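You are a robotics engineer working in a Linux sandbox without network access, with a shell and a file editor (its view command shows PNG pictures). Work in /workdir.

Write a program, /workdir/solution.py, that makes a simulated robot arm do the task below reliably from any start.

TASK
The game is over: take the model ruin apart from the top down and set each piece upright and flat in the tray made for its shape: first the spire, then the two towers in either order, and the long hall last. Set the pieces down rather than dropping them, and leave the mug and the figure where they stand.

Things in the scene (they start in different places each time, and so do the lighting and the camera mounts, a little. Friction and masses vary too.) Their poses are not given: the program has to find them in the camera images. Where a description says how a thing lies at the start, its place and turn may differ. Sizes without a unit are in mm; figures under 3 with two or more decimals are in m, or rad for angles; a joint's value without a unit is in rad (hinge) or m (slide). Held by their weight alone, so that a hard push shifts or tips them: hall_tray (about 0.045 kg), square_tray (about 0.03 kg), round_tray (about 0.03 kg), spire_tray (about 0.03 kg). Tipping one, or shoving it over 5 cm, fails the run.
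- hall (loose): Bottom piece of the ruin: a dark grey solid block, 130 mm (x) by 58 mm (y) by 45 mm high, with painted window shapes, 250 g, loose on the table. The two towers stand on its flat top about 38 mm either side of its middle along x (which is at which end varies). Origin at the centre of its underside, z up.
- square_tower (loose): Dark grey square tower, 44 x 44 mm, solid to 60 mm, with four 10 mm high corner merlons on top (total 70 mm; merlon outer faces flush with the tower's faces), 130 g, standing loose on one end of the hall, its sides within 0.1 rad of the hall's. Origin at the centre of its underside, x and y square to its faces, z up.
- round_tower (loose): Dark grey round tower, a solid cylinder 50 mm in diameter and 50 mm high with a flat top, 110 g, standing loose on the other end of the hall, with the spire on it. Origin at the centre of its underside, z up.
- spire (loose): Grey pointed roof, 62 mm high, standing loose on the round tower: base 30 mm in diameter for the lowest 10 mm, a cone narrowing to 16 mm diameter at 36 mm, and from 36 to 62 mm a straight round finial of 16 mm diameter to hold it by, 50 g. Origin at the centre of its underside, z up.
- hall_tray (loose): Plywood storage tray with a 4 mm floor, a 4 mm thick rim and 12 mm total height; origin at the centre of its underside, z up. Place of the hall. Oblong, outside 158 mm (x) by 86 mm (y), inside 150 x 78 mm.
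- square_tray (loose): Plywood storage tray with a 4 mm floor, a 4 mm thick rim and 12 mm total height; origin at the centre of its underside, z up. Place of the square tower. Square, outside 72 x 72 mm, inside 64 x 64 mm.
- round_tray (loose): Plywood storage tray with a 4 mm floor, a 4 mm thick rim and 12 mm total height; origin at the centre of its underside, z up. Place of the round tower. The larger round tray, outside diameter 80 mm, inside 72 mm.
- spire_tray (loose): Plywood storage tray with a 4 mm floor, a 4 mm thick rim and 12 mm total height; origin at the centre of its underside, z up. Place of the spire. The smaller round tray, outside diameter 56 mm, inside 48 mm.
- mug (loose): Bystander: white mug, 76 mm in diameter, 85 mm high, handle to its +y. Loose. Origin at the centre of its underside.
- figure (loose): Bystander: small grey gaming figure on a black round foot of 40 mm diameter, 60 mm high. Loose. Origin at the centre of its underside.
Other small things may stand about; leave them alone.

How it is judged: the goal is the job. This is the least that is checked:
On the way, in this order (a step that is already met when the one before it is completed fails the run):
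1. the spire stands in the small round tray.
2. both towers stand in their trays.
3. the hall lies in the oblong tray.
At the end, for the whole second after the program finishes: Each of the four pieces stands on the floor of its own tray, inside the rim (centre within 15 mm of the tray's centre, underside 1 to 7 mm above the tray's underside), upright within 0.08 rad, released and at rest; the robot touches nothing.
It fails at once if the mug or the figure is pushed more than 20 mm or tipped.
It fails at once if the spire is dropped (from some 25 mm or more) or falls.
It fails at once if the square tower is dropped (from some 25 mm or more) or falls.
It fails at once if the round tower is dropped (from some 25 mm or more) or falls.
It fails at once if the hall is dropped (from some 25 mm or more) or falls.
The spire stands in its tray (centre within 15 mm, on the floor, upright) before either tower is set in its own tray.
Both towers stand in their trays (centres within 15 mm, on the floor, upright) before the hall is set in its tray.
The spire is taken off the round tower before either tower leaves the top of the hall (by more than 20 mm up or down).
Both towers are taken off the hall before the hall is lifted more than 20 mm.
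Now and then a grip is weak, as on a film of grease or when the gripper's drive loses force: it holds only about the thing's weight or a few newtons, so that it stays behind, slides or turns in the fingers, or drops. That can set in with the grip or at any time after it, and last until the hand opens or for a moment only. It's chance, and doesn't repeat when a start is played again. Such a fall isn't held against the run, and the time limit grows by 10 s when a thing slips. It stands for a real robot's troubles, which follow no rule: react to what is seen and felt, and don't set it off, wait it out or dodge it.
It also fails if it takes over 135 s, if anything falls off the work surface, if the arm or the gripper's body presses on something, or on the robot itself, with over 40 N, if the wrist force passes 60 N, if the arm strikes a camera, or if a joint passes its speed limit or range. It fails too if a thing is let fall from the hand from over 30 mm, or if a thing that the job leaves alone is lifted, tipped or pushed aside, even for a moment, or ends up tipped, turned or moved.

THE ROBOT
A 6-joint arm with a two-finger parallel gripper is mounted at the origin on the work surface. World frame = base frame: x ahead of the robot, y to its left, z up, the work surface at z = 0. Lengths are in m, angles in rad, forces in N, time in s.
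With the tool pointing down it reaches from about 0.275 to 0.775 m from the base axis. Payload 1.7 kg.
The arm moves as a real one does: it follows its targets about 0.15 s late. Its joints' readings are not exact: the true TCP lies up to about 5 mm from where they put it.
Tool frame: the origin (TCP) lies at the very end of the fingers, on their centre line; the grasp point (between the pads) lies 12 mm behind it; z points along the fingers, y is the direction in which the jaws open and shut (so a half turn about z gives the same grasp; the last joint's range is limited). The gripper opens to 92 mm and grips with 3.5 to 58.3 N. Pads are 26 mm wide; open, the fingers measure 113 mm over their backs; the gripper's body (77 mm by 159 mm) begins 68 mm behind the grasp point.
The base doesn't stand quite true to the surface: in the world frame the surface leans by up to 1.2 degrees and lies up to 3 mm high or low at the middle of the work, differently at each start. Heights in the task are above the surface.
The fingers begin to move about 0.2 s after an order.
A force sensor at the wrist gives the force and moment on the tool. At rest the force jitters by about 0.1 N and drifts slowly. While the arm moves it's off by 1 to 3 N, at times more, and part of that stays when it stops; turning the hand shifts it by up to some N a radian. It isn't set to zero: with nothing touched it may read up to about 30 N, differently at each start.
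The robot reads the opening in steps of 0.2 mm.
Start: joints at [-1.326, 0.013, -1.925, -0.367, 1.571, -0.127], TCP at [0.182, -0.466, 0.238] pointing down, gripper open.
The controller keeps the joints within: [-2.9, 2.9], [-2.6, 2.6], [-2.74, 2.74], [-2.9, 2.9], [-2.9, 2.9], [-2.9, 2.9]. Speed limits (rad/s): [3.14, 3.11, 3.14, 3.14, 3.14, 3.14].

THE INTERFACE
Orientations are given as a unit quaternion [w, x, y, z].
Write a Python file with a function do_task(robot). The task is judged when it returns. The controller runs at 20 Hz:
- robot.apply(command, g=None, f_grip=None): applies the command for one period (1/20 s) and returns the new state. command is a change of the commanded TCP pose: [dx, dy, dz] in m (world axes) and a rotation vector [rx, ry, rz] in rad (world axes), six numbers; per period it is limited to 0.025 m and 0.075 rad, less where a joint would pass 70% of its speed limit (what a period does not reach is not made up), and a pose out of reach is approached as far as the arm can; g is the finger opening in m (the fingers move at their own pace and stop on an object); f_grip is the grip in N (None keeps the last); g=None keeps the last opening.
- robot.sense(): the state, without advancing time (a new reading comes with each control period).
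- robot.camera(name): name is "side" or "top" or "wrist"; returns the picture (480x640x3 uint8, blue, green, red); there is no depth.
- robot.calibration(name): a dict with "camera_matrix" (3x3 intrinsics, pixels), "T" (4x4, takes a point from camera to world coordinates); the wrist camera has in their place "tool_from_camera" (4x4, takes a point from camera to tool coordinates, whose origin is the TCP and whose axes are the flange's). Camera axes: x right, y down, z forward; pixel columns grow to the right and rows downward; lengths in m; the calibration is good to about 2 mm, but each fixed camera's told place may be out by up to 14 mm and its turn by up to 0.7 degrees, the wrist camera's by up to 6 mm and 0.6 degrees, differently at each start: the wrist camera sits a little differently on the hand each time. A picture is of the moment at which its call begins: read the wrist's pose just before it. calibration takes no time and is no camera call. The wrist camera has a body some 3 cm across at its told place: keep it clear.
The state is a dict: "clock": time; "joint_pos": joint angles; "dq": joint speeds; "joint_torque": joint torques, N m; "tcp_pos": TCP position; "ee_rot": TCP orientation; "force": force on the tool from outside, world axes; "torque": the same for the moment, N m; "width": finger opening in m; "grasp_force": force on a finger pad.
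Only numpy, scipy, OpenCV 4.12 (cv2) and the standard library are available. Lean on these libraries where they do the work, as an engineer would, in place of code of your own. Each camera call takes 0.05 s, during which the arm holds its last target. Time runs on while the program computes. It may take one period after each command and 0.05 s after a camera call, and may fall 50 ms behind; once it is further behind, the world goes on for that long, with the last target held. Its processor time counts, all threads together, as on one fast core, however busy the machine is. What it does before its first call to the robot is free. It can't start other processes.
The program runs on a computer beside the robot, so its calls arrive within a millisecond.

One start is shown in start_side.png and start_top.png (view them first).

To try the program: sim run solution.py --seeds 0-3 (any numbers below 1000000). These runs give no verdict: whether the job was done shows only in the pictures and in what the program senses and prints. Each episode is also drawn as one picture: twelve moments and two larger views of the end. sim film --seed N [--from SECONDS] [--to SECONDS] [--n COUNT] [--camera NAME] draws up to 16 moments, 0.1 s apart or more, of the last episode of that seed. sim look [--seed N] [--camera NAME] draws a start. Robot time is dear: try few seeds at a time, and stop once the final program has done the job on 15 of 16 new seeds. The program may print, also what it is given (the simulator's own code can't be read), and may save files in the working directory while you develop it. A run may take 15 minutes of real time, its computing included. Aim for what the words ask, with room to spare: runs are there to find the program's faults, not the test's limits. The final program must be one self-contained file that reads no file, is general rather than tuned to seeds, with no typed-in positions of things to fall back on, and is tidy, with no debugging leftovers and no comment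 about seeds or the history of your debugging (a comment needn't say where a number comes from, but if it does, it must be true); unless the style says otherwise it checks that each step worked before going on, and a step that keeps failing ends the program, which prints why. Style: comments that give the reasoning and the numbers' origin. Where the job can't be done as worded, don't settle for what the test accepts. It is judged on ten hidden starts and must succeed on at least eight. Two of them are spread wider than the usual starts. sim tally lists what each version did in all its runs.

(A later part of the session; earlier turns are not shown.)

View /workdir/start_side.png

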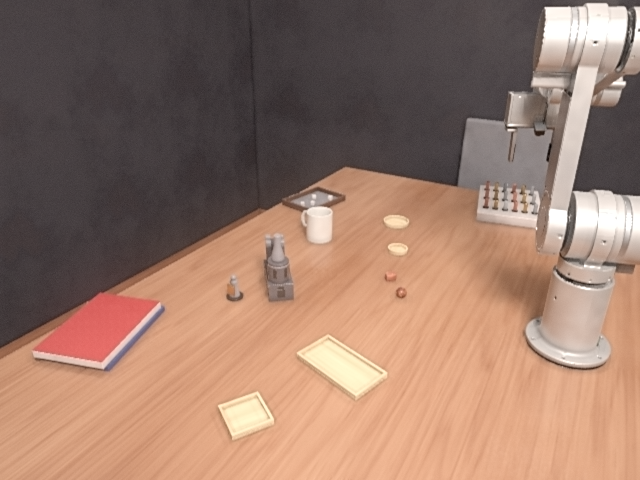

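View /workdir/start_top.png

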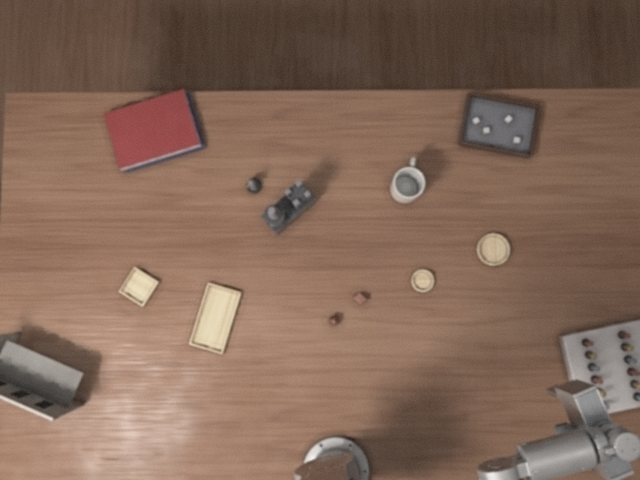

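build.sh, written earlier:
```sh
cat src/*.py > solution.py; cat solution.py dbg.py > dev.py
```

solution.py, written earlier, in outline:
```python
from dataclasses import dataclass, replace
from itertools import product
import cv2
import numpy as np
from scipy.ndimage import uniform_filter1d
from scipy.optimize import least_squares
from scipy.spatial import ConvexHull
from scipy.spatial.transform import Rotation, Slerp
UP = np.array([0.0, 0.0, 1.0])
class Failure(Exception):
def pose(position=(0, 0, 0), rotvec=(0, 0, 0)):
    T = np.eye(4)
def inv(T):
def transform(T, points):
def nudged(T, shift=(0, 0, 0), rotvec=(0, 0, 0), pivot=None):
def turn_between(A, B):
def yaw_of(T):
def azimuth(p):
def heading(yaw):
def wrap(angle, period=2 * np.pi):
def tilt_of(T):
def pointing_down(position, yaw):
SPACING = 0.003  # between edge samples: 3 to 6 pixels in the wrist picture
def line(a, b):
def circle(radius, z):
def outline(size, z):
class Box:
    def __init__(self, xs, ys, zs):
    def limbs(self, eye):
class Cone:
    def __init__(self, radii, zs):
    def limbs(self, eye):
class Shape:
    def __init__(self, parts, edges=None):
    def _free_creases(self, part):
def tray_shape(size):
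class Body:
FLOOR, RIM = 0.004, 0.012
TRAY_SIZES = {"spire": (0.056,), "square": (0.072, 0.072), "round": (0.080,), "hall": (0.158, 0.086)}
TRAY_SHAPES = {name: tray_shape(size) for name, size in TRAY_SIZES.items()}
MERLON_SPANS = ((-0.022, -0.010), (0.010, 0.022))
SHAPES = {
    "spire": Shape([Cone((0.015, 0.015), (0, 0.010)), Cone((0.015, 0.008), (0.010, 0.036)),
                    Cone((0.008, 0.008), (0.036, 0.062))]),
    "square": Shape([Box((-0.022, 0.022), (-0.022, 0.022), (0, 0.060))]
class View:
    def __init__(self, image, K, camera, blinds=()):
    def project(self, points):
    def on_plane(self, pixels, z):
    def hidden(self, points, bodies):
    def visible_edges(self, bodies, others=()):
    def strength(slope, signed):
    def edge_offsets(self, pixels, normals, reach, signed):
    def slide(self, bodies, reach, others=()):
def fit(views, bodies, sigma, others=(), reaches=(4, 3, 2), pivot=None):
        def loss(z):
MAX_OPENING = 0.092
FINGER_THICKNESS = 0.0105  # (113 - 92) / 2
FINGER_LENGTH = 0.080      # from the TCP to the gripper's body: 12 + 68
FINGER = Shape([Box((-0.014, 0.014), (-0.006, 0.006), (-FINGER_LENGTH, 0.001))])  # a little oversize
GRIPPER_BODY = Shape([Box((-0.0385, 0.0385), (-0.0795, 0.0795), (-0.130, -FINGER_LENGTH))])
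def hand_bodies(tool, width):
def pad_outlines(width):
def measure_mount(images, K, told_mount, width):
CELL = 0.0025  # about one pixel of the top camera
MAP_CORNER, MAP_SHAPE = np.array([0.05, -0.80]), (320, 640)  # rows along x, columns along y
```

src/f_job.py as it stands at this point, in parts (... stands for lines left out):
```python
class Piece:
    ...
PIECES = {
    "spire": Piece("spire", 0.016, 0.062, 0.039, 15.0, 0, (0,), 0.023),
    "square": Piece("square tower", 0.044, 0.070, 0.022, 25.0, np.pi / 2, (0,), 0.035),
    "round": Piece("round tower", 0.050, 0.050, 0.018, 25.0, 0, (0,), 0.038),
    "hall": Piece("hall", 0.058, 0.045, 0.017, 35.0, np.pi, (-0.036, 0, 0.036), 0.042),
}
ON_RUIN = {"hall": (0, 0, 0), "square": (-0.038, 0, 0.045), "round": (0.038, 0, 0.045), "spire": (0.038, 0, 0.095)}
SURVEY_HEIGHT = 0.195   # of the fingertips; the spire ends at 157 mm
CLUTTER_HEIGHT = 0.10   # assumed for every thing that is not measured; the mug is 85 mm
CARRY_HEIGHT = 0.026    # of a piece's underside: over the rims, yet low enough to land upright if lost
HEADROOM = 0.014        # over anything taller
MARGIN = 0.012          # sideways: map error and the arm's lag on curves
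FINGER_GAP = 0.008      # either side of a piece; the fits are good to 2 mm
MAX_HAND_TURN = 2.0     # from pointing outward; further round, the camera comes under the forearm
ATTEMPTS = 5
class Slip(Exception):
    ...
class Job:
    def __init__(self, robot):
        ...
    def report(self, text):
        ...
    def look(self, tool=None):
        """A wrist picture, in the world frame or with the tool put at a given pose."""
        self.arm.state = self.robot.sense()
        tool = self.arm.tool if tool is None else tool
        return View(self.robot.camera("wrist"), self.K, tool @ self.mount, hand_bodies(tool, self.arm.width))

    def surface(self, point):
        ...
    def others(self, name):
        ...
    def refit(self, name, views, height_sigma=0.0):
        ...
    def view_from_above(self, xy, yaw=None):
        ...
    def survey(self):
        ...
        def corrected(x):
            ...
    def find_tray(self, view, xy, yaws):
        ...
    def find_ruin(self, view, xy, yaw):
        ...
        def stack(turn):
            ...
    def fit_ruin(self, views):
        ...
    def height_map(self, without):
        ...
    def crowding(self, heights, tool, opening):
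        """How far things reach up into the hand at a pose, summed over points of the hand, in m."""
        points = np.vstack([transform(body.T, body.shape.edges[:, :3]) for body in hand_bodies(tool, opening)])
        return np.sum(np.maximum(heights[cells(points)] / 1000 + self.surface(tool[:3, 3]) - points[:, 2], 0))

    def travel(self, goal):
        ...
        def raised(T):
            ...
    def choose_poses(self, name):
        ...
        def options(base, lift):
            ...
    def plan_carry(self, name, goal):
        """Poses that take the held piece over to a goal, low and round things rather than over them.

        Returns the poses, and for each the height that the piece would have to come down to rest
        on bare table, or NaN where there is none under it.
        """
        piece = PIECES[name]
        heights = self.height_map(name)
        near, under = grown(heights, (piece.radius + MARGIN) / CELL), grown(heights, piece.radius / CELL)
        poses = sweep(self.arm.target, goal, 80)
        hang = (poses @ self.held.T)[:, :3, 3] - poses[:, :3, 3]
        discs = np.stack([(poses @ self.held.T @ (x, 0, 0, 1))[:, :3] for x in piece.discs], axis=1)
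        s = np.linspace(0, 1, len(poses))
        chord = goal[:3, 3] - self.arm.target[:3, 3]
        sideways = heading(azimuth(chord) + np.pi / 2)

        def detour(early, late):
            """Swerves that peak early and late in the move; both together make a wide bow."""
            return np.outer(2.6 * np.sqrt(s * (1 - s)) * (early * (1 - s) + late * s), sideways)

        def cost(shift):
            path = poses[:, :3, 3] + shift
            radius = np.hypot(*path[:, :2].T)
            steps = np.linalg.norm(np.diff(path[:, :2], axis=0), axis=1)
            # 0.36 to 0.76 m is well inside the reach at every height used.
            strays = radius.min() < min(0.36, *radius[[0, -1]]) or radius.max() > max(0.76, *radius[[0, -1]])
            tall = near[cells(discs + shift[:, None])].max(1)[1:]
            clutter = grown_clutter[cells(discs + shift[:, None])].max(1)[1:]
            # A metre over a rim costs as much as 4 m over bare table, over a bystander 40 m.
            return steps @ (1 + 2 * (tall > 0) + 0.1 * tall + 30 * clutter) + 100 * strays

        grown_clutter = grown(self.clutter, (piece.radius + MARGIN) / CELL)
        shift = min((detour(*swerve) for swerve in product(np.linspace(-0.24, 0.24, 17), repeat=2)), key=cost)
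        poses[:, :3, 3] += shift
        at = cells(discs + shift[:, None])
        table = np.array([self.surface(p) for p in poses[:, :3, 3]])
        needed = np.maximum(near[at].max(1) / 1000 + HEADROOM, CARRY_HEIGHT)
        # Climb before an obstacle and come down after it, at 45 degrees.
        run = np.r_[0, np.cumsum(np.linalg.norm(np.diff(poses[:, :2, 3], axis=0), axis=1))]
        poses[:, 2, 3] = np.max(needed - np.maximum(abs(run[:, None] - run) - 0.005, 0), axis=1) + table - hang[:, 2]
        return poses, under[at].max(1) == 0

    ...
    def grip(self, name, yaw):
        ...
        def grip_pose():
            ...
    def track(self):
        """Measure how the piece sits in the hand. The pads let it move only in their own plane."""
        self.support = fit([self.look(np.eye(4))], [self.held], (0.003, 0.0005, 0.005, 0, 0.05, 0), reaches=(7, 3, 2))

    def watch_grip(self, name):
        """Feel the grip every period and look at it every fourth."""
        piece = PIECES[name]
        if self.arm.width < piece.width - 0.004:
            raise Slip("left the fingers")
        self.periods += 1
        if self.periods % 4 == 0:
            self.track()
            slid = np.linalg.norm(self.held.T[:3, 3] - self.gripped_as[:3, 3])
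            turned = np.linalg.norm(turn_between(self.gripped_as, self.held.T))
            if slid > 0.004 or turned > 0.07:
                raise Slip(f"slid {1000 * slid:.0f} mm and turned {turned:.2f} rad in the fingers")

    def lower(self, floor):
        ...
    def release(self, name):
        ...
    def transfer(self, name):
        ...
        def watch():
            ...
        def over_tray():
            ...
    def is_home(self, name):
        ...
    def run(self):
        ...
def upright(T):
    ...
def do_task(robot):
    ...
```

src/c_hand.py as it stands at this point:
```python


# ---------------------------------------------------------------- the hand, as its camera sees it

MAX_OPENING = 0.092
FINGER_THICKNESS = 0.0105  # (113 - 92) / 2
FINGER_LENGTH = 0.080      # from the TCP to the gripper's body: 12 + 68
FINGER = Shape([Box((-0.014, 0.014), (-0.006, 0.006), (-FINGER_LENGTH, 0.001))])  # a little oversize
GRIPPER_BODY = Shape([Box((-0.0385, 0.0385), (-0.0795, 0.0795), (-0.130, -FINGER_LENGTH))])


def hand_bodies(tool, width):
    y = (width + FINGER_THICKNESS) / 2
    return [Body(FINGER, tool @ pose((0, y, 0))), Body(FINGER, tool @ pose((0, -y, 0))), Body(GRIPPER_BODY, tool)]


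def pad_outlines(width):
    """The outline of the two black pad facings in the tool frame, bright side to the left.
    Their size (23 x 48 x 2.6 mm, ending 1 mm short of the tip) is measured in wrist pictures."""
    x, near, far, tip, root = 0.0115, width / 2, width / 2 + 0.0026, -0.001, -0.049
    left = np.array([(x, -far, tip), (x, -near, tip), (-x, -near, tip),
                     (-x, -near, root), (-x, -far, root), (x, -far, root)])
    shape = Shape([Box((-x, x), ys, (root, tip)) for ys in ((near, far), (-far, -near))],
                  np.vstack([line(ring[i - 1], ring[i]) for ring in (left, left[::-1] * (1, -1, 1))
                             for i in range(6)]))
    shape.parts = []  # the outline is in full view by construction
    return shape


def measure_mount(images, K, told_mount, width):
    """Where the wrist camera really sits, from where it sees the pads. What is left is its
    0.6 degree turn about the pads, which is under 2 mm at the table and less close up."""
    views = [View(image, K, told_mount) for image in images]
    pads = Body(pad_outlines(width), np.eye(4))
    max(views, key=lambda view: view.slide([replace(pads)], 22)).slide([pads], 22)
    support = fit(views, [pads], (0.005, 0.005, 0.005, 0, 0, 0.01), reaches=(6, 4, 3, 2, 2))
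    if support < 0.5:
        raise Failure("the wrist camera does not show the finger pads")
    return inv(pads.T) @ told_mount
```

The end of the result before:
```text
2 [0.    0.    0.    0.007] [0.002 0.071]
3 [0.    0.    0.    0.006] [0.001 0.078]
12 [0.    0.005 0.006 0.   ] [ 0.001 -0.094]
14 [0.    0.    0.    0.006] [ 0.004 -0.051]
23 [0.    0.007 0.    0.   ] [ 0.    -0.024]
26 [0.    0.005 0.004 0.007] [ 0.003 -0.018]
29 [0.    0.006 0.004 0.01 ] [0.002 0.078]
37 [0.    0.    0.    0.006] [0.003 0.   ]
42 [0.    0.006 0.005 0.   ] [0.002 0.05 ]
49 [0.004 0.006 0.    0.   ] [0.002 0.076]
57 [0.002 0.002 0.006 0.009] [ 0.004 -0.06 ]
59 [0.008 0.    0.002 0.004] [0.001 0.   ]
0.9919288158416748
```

```bash
cd /workdir; time sim run dev.py --seeds 0-1
```

```text
seed 0: ran (18.4 s, 0.85 s of it while the program computed)
  peaks (forces smoothed over 0.04 s; joint_speed as a share of its limit): {'wrist_N': 20.76, 'joint_speed': 0.4}
  printed:
     17.0 s: giving up: the hand ran into something
    log d/run_11367372.pk
seed 1: ran (17.24 s, 0.84 s of it while the program computed)
  peaks (forces smoothed over 0.04 s; joint_speed as a share of its limit): {'wrist_N': 32.42, 'joint_speed': 0.23}
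  printed:
     15.8 s: giving up: the hand ran into something
    log d/run_11348604.pk
seed 0 drawn, picture: /workdir/pics/film_7_0.png
seed 1 drawn, picture: /workdir/pics/film_7_1.png
2 run

real	0m29.814s
user	0m0.048s
sys	0m0.000s
```

```bash
cd /workdir; cat > show.py <<'E'
# show.py log t0 t1 [n]: wrist pictures with the fitted edges, and the state log
from solution import *
import pickle,sys
np.set_printoptions(precision=1,suppress=True,linewidth=200)
L=pickle.load(open(sys.argv[1],'rb'));t0,t1=map(float,sys.argv[2:4]);N=int(sys.argv[4]) if len(sys.argv)>4 else 9
K=L['cal']['wrist']['camera_matrix'];ims={}
S={**SHAPES,**{'T'+a:b for a,b in TRAY_SHAPES.items()},'pad':pad_outlines(.092)}
last={}
for t,r,B,idx,cam,bl in L['fits']:
    if t0<=t<=t1 and idx:
        if 'f' in sys.argv[5:]: print('%.2f %.2f'%(t,r),[(n,T[:3,3]*1e3) for n,T in B[:1]],Rotation.from_matrix(B[0][1][:3,:3]).as_euler('xyz',True))
        for n,T in B: last[idx[0],n]=(T,cam,bl)
for i,p in enumerate(L['pics']):
    if t0<=p[1]['clock']<=t1:
        ims[i]=p[2].copy();cv2.putText(ims[i],'%.2f'%p[1]['clock'],(5,20),0,.7,(0,255,255),2)
for (i,n),(T,cam,bl) in last.items():
    if i in ims:
        v=View(L['pics'][i][2],K,cam,[Body(s,x) for s,x in zip((FINGER,FINGER,GRIPPER_BODY),bl)])
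        for p in v.visible_edges([Body(S[n],T)])[1]: cv2.circle(ims[i],np.round(p).astype(int),1,(0,255,0),-1)
I=list(ims.values())
if len(I)>N: I=[I[k] for k in np.linspace(0,len(I)-1,N).round().astype(int)]
while len(I)%3: I.append(I[0]*0)
if I: cv2.imwrite('m.png',np.vstack([np.hstack(I[k:k+3]) for k in range(0,len(I),3)]))
if 's' in sys.argv[5:]:
    for c,g,f,s in L['steps']:
        if t0<=s['clock']<=t1: print('%.2f'%s['clock'],c[:3]*1e3,s['tcp_pos']*1e3,s['force'],'%.1f %.1f'%(s['width']*1e3,s['grasp_force']))
E
python3 show.py d/run_11348604.pk 13.5 16 6 f s; python3 show.py d/run_11367372.pk 12 17.1 9 f s | tail -50
```

View /workdir/m.png

```text
14.74 0.56 [('spire', array([-0.3, -0.2, 38.9]))] [-178.5    0.   -90.2]
14.99 0.59 [('spire', array([-0.1, -0.3, 37.8]))] [-178.5    0.   -90.2]
15.24 0.93 [('spire', array([-0.2, -0.1, 38.8]))] [-178.5    0.   -90.2]
15.49 0.96 [('spire', array([-0.7, -0.1, 40. ]))] [-179.7    0.   -90.2]
13.54 [ 0.   0.  -2.4] [602.1 120.3 175.2] [  2.5 -14.   -6.6] 32.0 0.0
13.59 [ 0.   0.  -3.2] [602.2 120.3 174.8] [  2.5 -14.4  -6.3] 32.0 0.0
13.64 [ 0.  0. -4.] [602.5 120.3 173.7] [  2.7 -14.1  -6.5] 32.0 0.0
13.69 [ 0.  0. -4.] [602.5 120.3 171.3] [  2.8 -14.4  -6.6] 32.0 0.0
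13.74 [ 0.  0. -4.] [602.4 120.3 167.9] [  3.1 -14.4  -6. ] 32.0 0.0
13.79 [ 0.  0. -4.] [602.2 120.3 163.7] [  2.9 -14.4  -6.6] 32.0 0.0
13.84 [ 0.  0. -4.] [602.  120.2 159.2] [  2.9 -14.2  -7.4] 32.0 0.0
13.89 [ 0.  0. -4.] [601.8 120.2 154.9] [  2.7 -14.8  -6.9] 32.0 0.0
13.94 [ 0.   0.  -3.8] [601.7 120.2 150.8] [  2.4 -13.8  -6.8] 32.0 0.0
13.99 [ 0.  0. -3.] [601.8 120.2 146.8] [  3.  -14.1  -6.6] 32.0 0.0
14.04 [ 0.   0.  -2.2] [601.8 120.2 143.1] [  2.7 -14.5  -6.2] 32.0 0.0
14.09 [ 0.   0.  -1.4] [601.7 120.2 139.7] [  2.7 -14.   -6.5] 32.0 0.0
14.14 [ 0.   0.  -0.6] [601.6 120.2 136.9] [  2.5 -14.   -6.7] 32.0 0.0
14.19 [0. 0. 0.] [601.5 120.2 134.8] [  3.1 -14.4  -6.1] 32.0 0.0
14.24 [0. 0. 0.] [601.6 120.2 133.6] [  2.5 -14.   -6.5] 32.0 0.0
14.29 [0. 0. 0.] [601.7 120.2 133.2] [  2.6 -13.8  -6.6] 32.0 0.0
14.34 [0. 0. 0.] [601.9 120.2 133.3] [  2.4 -14.   -6.5] 32.0 0.0
14.39 [0. 0. 0.] [602.1 120.2 133.4] [  2.6 -14.1  -6.6] 32.0 0.0
14.44 [0. 0. 0.] [602.1 120.2 133.5] [  2.4 -14.   -6.9] 32.0 0.0
14.49 [0. 0. 0.] [602.2 120.2 133.5] [  2.5 -14.1  -6.5] 32.0 0.0
14.54 [0. 0. 0.] [602.2 120.2 133.5] [  2.5 -14.   -6.6] 32.0 0.0
14.59 [0. 0. 0.] [602.2 120.2 133.5] [  2.5 -14.1  -6.6] 26.3 0.0
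14.64 [0. 0. 0.] [602.1 120.2 133.4] [  2.4 -14.7  -6.2] 15.6 8.7
14.69 [0. 0. 0.] [602.1 120.2 133.5] [  2.4 -14.2  -6.5] 15.6 15.0
14.74 [0. 0. 0.] [602.1 120.2 133.4] [  2.3 -14.2  -6.3] 15.6 15.0
14.84 [0. 0. 1.] [602.1 120.2 133.5] [  2.4 -14.1  -6.3] 15.6 15.0
14.89 [0. 0. 2.] [602.1 120.2 133.5] [  2.5 -14.1  -6.6] 15.6 15.0
14.94 [0. 0. 3.] [602.1 120.2 133.4] [  2.4 -14.1  -6.2] 15.6 15.0
14.99 [0. 0. 3.] [601.9 120.2 133.4] [  3.6 -13.9  -2.2] 15.6 15.0
15.09 [0.  0.  2.4] [600.  120.  134.5] [  2.3 -14.4  -7.4] 15.6 15.0
15.14 [0.  0.  1.4] [600.1 120.  136.7] [  2.4 -14.4  -7.2] 15.6 15.0
15.19 [0.  0.  0.4] [600.6 120.1 139.6] [  2.3 -14.4  -7.8] 15.6 15.0
15.24 [-1.1  0.3 -0.8] [601.2 120.1 142.3] [  2.7 -14.1  -7.3] 15.6 15.0
15.34 [-2.2  0.6 -1.7] [601.8 120.2 145.5] [  2.6 -14.3  -7.5] 15.6 15.0
15.39 [-3.3  0.9 -2.5] [601.7 120.2 146.1] [  3.1 -14.2  -6.5] 15.6 15.0
15.44 [-4.5  1.3 -3.3] [600.5 120.1 145.4] [  3.  -14.3  -6.4] 15.6 15.0
15.49 [-5.6  1.6 -4.2] [598.4 119.9 143.6] [  3.1 -14.3  -6.6] 15.6 15.0
15.59 [-6.7  1.9 -5. ] [590.4 120.6 137. ] [  1.9 -14.2  -7.6] 15.6 15.0
15.64 [-7.8  2.2 -5.9] [586.5 121.7 133.9] [  2.3 -14.4  -7.6] 15.6 15.0
15.69 [-7.8  2.2 -5.9] [584.5 123.  133.5] [  4.3 -16.9   6. ] 15.6 15.0
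15.74 [-7.8  2.2 -5.9] [581.9 124.4 133.3] [  4.5 -18.   20.7] 15.6 15.1
15.79 [17.8 -6.  14.9] [578.  126.4 132.3] [  2.9 -18.1  27. ] 16.1 17.5
15.84 [ 9.1 -3.1  7.6] [574.6 127.1 131. ] [  1.3 -17.7  25.9] 16.4 17.3
14.14 [0. 0. 0.] [ 541.9 -290.5  177.9] [  7.6  15.9 -26.6] 32.0 0.0
14.19 [0. 0. 0.] [ 541.8 -290.5  176.6] [  7.5  15.5 -26.3] 32.0 0.0
14.24 [0. 0. 0.] [ 541.9 -290.7  176.3] [  7.5  15.6 -26.1] 32.0 0.0
14.29 [0. 0. 0.] [ 542.1 -290.9  176.5] [  7.6  15.7 -25.8] 32.0 0.0
14.34 [0. 0. 0.] [ 542.2 -291.   176.6] [  7.4  15.5 -25.9] 32.0 0.0
14.60 [-0.1 -0.2  0. ] [ 542.2 -291.1  176.6] [  7.6  15.7 -25.9] 32.0 0.0
14.65 [-0.1 -0.2  0. ] [ 542.1 -291.1  176.5] [  7.5  15.5 -26. ] 32.0 0.0
14.70 [-0.1 -0.2  0. ] [ 542.  -291.2  176.5] [  7.6  15.4 -26. ] 32.0 0.0
14.75 [ 0.   0.  -0.8] [ 542.  -291.3  176.5] [  7.4  15.4 -26. ] 32.0 0.0
14.80 [ 0.   0.  -1.6] [ 541.9 -291.5  176.5] [  7.5  15.4 -26. ] 32.0 0.0
14.85 [ 0.   0.  -2.4] [ 542.  -291.6  176.5] [  7.4  15.4 -25.9] 32.0 0.0
14.90 [ 0.   0.  -3.2] [ 542.2 -291.8  175.8] [  7.3  15.3 -25.9] 32.0 0.0
14.95 [ 0.  0. -4.] [ 542.2 -291.9  174.1] [  7.3  15.4 -25.8] 32.0 0.0
15.00 [ 0.  0. -4.] [ 542.2 -291.8  171.5] [  7.3  15.3 -25.9] 32.0 0.0
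15.05 [ 0.  0. -4.] [ 542.1 -291.8  168. ] [  7.3  15.1 -25.3] 32.0 0.0
15.10 [ 0.  0. -4.] [ 541.9 -291.7  163.8] [  7.4  16.2 -25.4] 32.0 0.0
15.15 [ 0.  0. -4.] [ 541.8 -291.5  159.5] [  6.9  16.  -26.1] 32.0 0.0
15.20 [ 0.  0. -4.] [ 541.6 -291.5  155.3] [  7.6  15.3 -26.1] 32.0 0.0
15.25 [ 0.   0.  -3.7] [ 541.6 -291.5  151.3] [  7.7  15.9 -26.1] 32.0 0.0
15.30 [ 0.   0.  -2.9] [ 541.6 -291.5  147.3] [  7.3  15.5 -26.3] 32.0 0.0
15.35 [ 0.   0.  -2.1] [ 541.6 -291.5  143.6] [  7.8  15.1 -26.5] 32.0 0.0
15.40 [ 0.   0.  -1.3] [ 541.5 -291.5  140.3] [  7.6  15.4 -25.8] 32.0 0.0
15.45 [ 0.   0.  -0.5] [ 541.5 -291.4  137.5] [  7.9  15.9 -25.9] 32.0 0.0
15.50 [0. 0. 0.] [ 541.4 -291.4  135.5] [  7.6  15.3 -26. ] 32.0 0.0
15.55 [0. 0. 0.] [ 541.5 -291.4  134.4] [  7.5  15.1 -26.5] 32.0 0.0
15.60 [0. 0. 0.] [ 541.6 -291.5  134. ] [  7.7  15.2 -26. ] 32.0 0.0
15.65 [0. 0. 0.] [ 541.7 -291.6  134.1] [  7.9  15.2 -26.1] 32.0 0.0
15.70 [0. 0. 0.] [ 541.9 -291.7  134.3] [  7.6  15.5 -25.9] 32.0 0.0
15.75 [0. 0. 0.] [ 541.9 -291.7  134.3] [  7.8  15.4 -26.1] 32.0 0.0
15.80 [0. 0. 0.] [ 542.  -291.7  134.3] [  7.6  15.6 -26.1] 32.0 0.0
15.85 [0. 0. 0.] [ 542.  -291.7  134.4] [  7.7  15.7 -25.9] 32.0 0.0
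15.90 [0. 0. 0.] [ 542.  -291.7  134.3] [  7.7  15.5 -26.1] 26.3 0.0
15.95 [0. 0. 0.] [ 541.9 -291.7  134.3] [  7.   14.9 -25.5] 15.6 8.2
16.00 [0. 0. 0.] [ 541.9 -291.7  134.2] [  7.9  15.7 -25.3] 15.6 15.0
16.05 [0. 0. 0.] [ 541.9 -291.7  134.3] [  7.7  15.7 -25.4] 15.6 15.0
16.15 [0. 0. 1.] [ 541.9 -291.7  134.2] [  7.6  15.4 -26. ] 15.6 12.6
16.20 [0. 0. 2.] [ 541.9 -291.7  134.2] [  7.7  15.5 -26.2] 15.6 10.9
16.25 [ 0. -0.  3.] [ 541.9 -291.7  134.2] [  7.7  15.5 -26.2] 15.6 10.7
16.30 [0.  0.  2.5] [ 541.5 -291.4  133.9] [  8.1  14.9 -25.4] 15.6 10.7
16.40 [0.  0.  1.5] [ 540.1 -290.5  134.9] [  6.9  15.3 -26.9] 15.6 10.7
16.45 [0.  0.  0.5] [ 540.4 -290.7  137.3] [  7.   15.2 -26.7] 15.6 10.7
16.50 [-0.4  1.  -1. ] [ 541.  -291.1  139.9] [  7.7  15.6 -26.3] 15.6 10.7
16.55 [-0.8  2.  -1.9] [ 541.4 -291.4  142. ] [  7.5  15.6 -26.3] 15.6 10.7
16.65 [-1.2  2.9 -2.9] [ 541.3 -291.3  143.3] [  7.6  15.5 -26.2] 15.6 10.7
16.70 [-1.6  3.9 -3.9] [ 540.6 -290.8  142.5] [  7.5  15.7 -26.3] 15.6 10.7
16.75 [-2.   4.9 -4.8] [ 539.5 -289.7  140.8] [  7.5  15.1 -25.9] 15.6 10.7
16.80 [-2.4  5.9 -5.8] [ 538.2 -287.   137.7] [  8.   15.2 -25.9] 15.6 10.7
16.90 [-2.8  6.8 -6.8] [ 535.5 -279.7  131. ] [ 6.7 12.1 -1.1] 15.6 15.4
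16.95 [  4.8 -15.6  14. ] [ 536.  -277.7  131. ] [ 6.2 11.7 -2.7] 15.6 15.5
17.00 [0. 0. 0.] [ 535.7 -276.8  131.1] [  6.3  12.7 -11.6] 15.6 15.3
```

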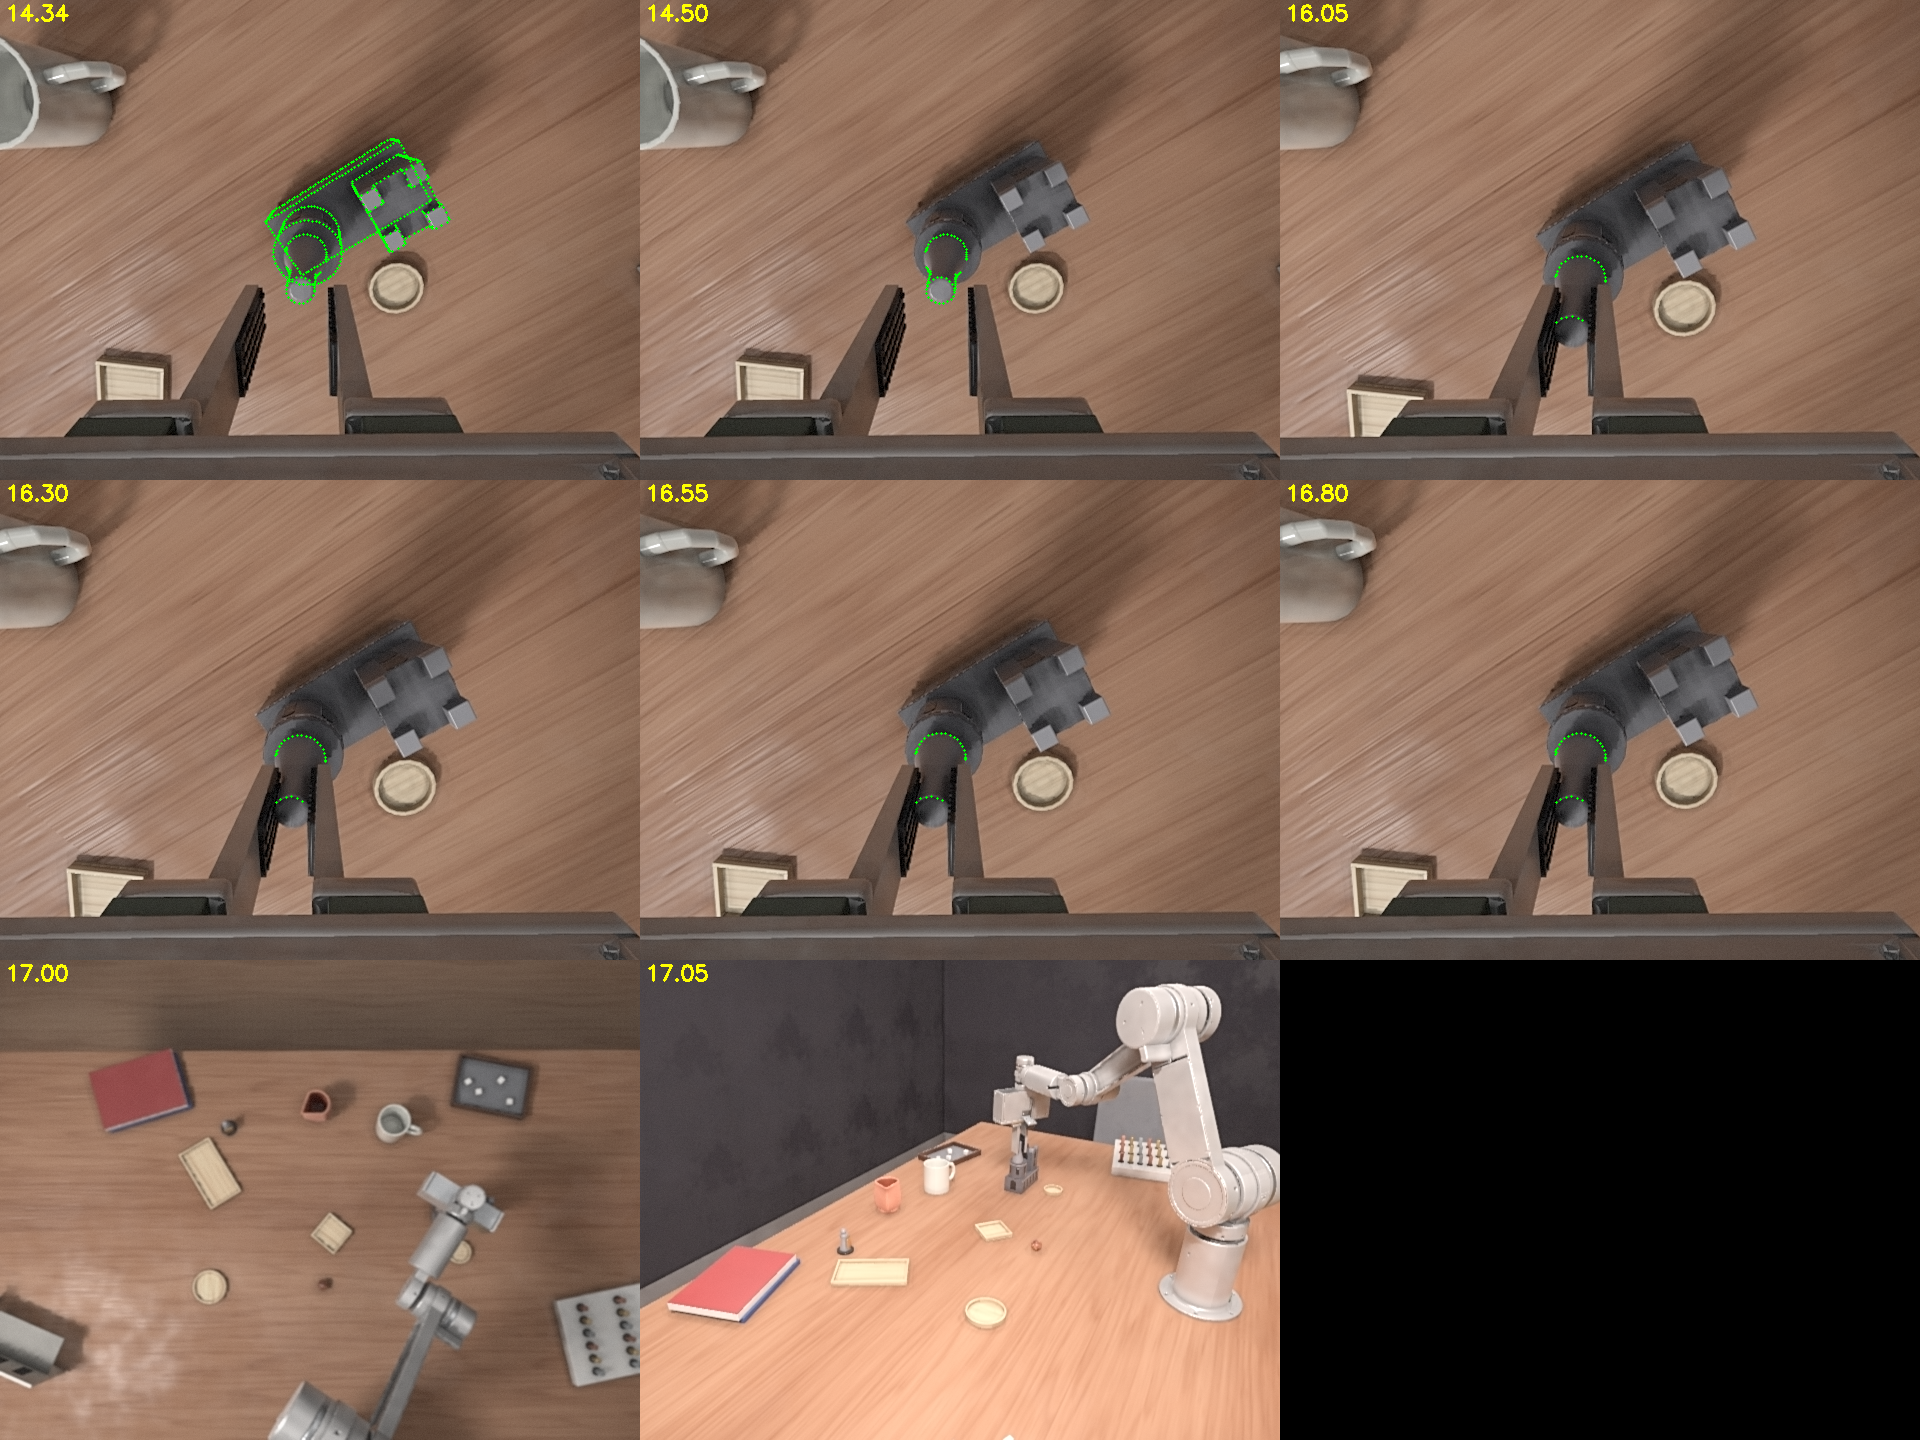

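```bash
cd /workdir; python3 - <<'E'
import re
p='src/f_job.py';s=open(p).read()
a=s.index('        poses = sweep(self.arm.target, goal, 80)');b=s.index('        def cost(shift)')
s=s[:a]+'''        poses = sweep(self.arm.target, goal, 240)  # at most some 5 mm apart
        hang = (poses @ self.held.T)[:, :3, 3] - poses[:, :3, 3]
        discs = np.stack([(poses @ self.held.T @ (x, 0, 0, 1))[:, :3] for x in piece.discs], axis=1)
        s = np.linspace(0, 1, len(poses))
        sideways = heading(azimuth(goal[:3, 3] - self.arm.target[:3, 3]) + np.pi / 2)

        def detour(early, late):
            """Swerves that peak early and late in the move; both together make a wide bow."""
            return np.outer((1 - (2 * s - 1) ** 4) * (early * (1 - s) + late * s), sideways)

'''+s[b:]
s=s.replace('''        self.periods += 1
        if self.periods % 4 == 0:
''','''        self.periods += 1
        if self.periods % 4 == 0:
            self.held.T = self.gripped_as  # measured afresh each time, so that errors do not add up
''')
s=s.replace('''(0.003, 0.0005, 0.005, 0, 0.05, 0), reaches=(7, 3, 2))''','''(0.002, 0.0005, 0.005, 0, 0.03, 0),
                           reaches=(7, 3, 2), pivot=np.array([0, 0, -0.012]))''')
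s=s.replace("hand_bodies(tool, self.arm.width))","hand_bodies(tool, self.arm.width, BODY_IN_SIGHT))").replace("hand_bodies(tool, opening)","hand_bodies(tool, opening, GRIPPER_BODY)")
open(p,'w').write(s)
p='src/c_hand.py';s=open(p).read()
s=s.replace('''

def hand_bodies(tool, width):''','''# In wrist pictures the body hides less than that box would; its side ends 114 mm behind the TCP.
BODY_IN_SIGHT = Shape([Box((-0.0385, 0.0385), (-0.0795, 0.0795), (-0.150, -0.114))])


def hand_bodies(tool, width, housing):''').replace("Body(GRIPPER_BODY, tool)","Body(housing, tool)")
open(p,'w').write(s)
E
sed -i 's/GRIPPER_BODY/BODY_IN_SIGHT/' show.py; sh build.sh; sim run dev.py --seeds 0-1
```

```text
seed 0: ran (19.78 s, 0.88 s of it while the program computed)
  peaks (forces smoothed over 0.04 s; joint_speed as a share of its limit): {'wrist_N': 3.09, 'joint_speed': 0.4}
  printed:
     18.3 s: giving up: the spire slid 4 mm and turned 0.02 rad in the fingers
    log d/run_12035901.pk
seed 1: stopped at 60.18 s: the program stopped with an error, or used up its computing time (60.18 s, 0.78 s of it while the program computed)
  peaks (forces smoothed over 0.04 s; joint_speed as a share of its limit): {'wrist_N': 4.13, 'joint_speed': 0.26}
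  printed:
    Traceback (most recent call last):
      File "/workdir/dev.py", line 992, in do_task
        f=f'd/run_{_time.time_ns()%10**13//10**5}.pk'; _pk.dump(_L,open(f,'wb')); print('log',f)
                                                       ~~~~~~~~^^^^^^^^^^^^^^^^^
    OSError: [Errno 27] File too large
     19.9 s: landed True -2.7
     21.7 s: spire 0.91 1.00 [ 0.4 -0.1  3.4]
     32.1 s: landed True 4.3
     34.0 s: square 0.84 1.00 [1.4 0.2 1.6]
     43.4 s: landed True -1.4
     45.3 s: round 0.87 0.93 [1.9 0.2 2.2]
     58.1 s: landed True -0.2
     60.0 s: hall 0.94 1.00 [0.1 0.4 1.9]
seed 0 drawn, picture: /workdir/pics/film_9_0.png
seed 1 drawn, picture: /workdir/pics/film_9_1.png
2 run
```

```bash
cd /workdir; sed -i "s/f=f'd\/run_/_L['pics']=[(n,s,cv2.imencode('.jpg',i,[1,93])[1]) for n,s,i in _L['pics']]; f=f'd\/run_/" dbg.py; sed -i "s/^K=L/L['pics']=[(n,s,i if i.ndim==3 else cv2.imdecode(i,1)) for n,s,i in L['pics']]\nK=L/" show.py; python3 show.py d/run_12035901.pk 16 18.4 9 f s
```

View /workdir/m.png

View /workdir/pics/film_9_1.png

```text
16.08 0.74 [('spire', array([-0.1, -0.4, 39.3]))] [-179.8    0.2 -120. ]
16.33 0.66 [('spire', array([-0.4, -0.6, 39.1]))] [-179.2    0.5 -120. ]
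16.58 0.91 [('spire', array([ 0.1, -0.5, 39.1]))] [-179.6    0.2 -120. ]
16.83 0.82 [('spire', array([ 0.1, -0.6, 39. ]))] [-179.6    0.2 -120. ]
17.08 0.82 [('spire', array([-0.4, -0.6, 39.5]))] [-179.4    0.3 -120. ]
17.33 0.91 [('spire', array([-0.5, -0.5, 39.6]))] [-179.4    0.4 -120. ]
17.58 0.86 [('spire', array([-0.5, -0.5, 39.4]))] [-179.3    0.4 -120. ]
17.83 0.94 [('spire', array([-0.7, -0.6, 40. ]))] [-179.5    0.3 -120. ]
18.08 0.85 [('spire', array([-0.7, -0.6, 40. ]))] [-179.5    0.3 -120. ]
18.33 0.92 [('spire', array([-0.8, -0.6, 43.3]))] [-179.     0.6 -120. ]
16.03 [0. 0. 0.] [ 541.8 -291.6  134.2] [  7.8  15.6 -25.3] 15.6 15.0
16.08 [0. 0. 0.] [ 541.8 -291.6  134.2] [  7.7  15.5 -25.4] 15.6 15.0
16.18 [0. 0. 1.] [ 541.8 -291.6  134.1] [  7.7  15.6 -25.3] 15.6 15.0
16.23 [0. 0. 2.] [ 541.8 -291.6  134.1] [  7.8  15.8 -25.4] 15.6 15.0
16.28 [0. 0. 3.] [ 541.8 -291.6  134.1] [  7.6  15.7 -25.4] 15.6 15.0
16.33 [0. 0. 3.] [ 541.6 -291.5  134.1] [  8.3  14.9 -21.5] 15.6 15.0
16.43 [0.  0.  2.6] [ 540.1 -290.4  135.2] [  7.  15. -27.] 15.6 15.0
16.48 [0.  0.  1.6] [ 540.2 -290.5  137.5] [  7.8  15.5 -27.1] 15.6 15.0
16.53 [0.  0.  0.6] [ 540.7 -290.8  140.4] [  7.3  15.9 -26.3] 15.6 15.0
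16.58 [-1.3 -0.6 -0. ] [ 541.2 -291.1  143.3] [  7.4  15.5 -26.6] 15.6 15.0
16.68 [-2.6 -1.3 -0. ] [ 541.3 -291.9  147. ] [  7.2  15.9 -26.6] 15.6 15.0
16.73 [-3.9 -1.9 -0. ] [ 541.  -292.6  148. ] [  7.9  16.2 -26.4] 15.6 15.0
16.78 [-5.2 -2.5 -0.1] [ 539.7 -293.6  148.7] [  8.   15.8 -26.1] 15.6 15.0
16.83 [-6.5 -3.  -0.1] [ 536.7 -294.8  148.3] [  8.3  16.  -26.5] 15.6 15.0
16.93 [-7.8 -3.5 -0.1] [ 527.6 -298.2  147.2] [  8.1  15.  -26.9] 15.6 15.0
16.98 [-9.2 -3.9 -0.1] [ 523.2 -300.1  147.1] [  8.3  15.9 -26.4] 15.6 15.0
17.03 [-9.3 -3.7 -0.1] [ 518.  -302.7  147.2] [  7.9  15.5 -25.5] 15.6 15.0
17.08 [-9.3 -3.6 -0.1] [ 511.2 -305.8  147.2] [  8.3  15.  -25.4] 15.6 15.0
17.18 [-8.2 -3.  -3.2] [ 495.4 -311.9  147. ] [  6.5  15.8 -26.5] 15.6 15.0
17.23 [-6.7 -2.3 -7.1] [ 489.4 -314.3  146.8] [  7.8  15.2 -26.3] 15.6 15.0
17.28 [-6.7 -2.2 -7.1] [ 484.  -317.1  145.8] [  7.5  15.8 -25.6] 15.6 15.0
17.33 [-6.5 -2.1 -6.9] [ 478.2 -319.9  142.6] [  7.9  15.5 -26. ] 15.6 15.0
17.43 [-5.6 -1.7 -5.9] [ 465.5 -323.4  131.8] [  6.7  15.2 -28. ] 15.6 15.0
17.48 [-4.6 -1.4 -4.9] [ 460.7 -324.5  127.8] [  7.9  16.1 -27.6] 15.6 15.0
17.53 [-3.7 -1.  -3.9] [ 456.8 -326.2  124.4] [  7.9  16.2 -27.7] 15.6 15.0
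17.58 [-2.7 -0.7 -2.8] [ 452.9 -327.8  120.6] [  7.8  15.8 -26.8] 15.6 15.0
17.68 [-1.8 -0.5 -1.8] [ 445.5 -329.4  112.4] [  6.4  16.  -26.8] 15.6 15.0
17.73 [-0.8 -0.2 -0.8] [ 443.2 -329.8  109.4] [  7.   15.9 -27. ] 15.6 15.0
17.78 [0. 0. 0.] [ 441.8 -330.2  107.3] [  7.2  15.5 -26.7] 15.6 15.0
17.83 [0. 0. 0.] [ 440.9 -330.5  105.8] [  7.5  15.8 -26.6] 15.6 15.0
17.93 [0. 0. 0.] [ 440.1 -330.7  104.2] [  7.5  15.8 -26.4] 15.6 15.0
17.98 [0. 0. 0.] [ 440.  -330.7  104. ] [  7.4  15.7 -26.6] 15.6 15.0
18.03 [ 0. -0. -1.] [ 440.  -330.7  103.9] [  7.6  15.5 -26.4] 15.6 15.0
18.08 [ 0. -0. -2.] [ 440.  -330.8  103.7] [  7.7  15.7 -26.5] 15.6 15.0
18.18 [ 0. -0. -3.] [ 440.  -330.8  102.1] [  7.4  15.1 -26.7] 15.6 6.8
18.23 [ 0.  -0.1 -4. ] [ 440.  -330.8  100.7] [  7.2  15.  -26.5] 15.9 4.3
18.28 [ 0.1 -0.1 -5. ] [ 440.1 -330.9   98.9] [  7.9  15.5 -26.1] 15.9 4.1
18.33 [ 0.1 -0.1 -5. ] [ 440.2 -331.1   96.1] [  7.8  15.3 -25.5] 15.6 15.0
```

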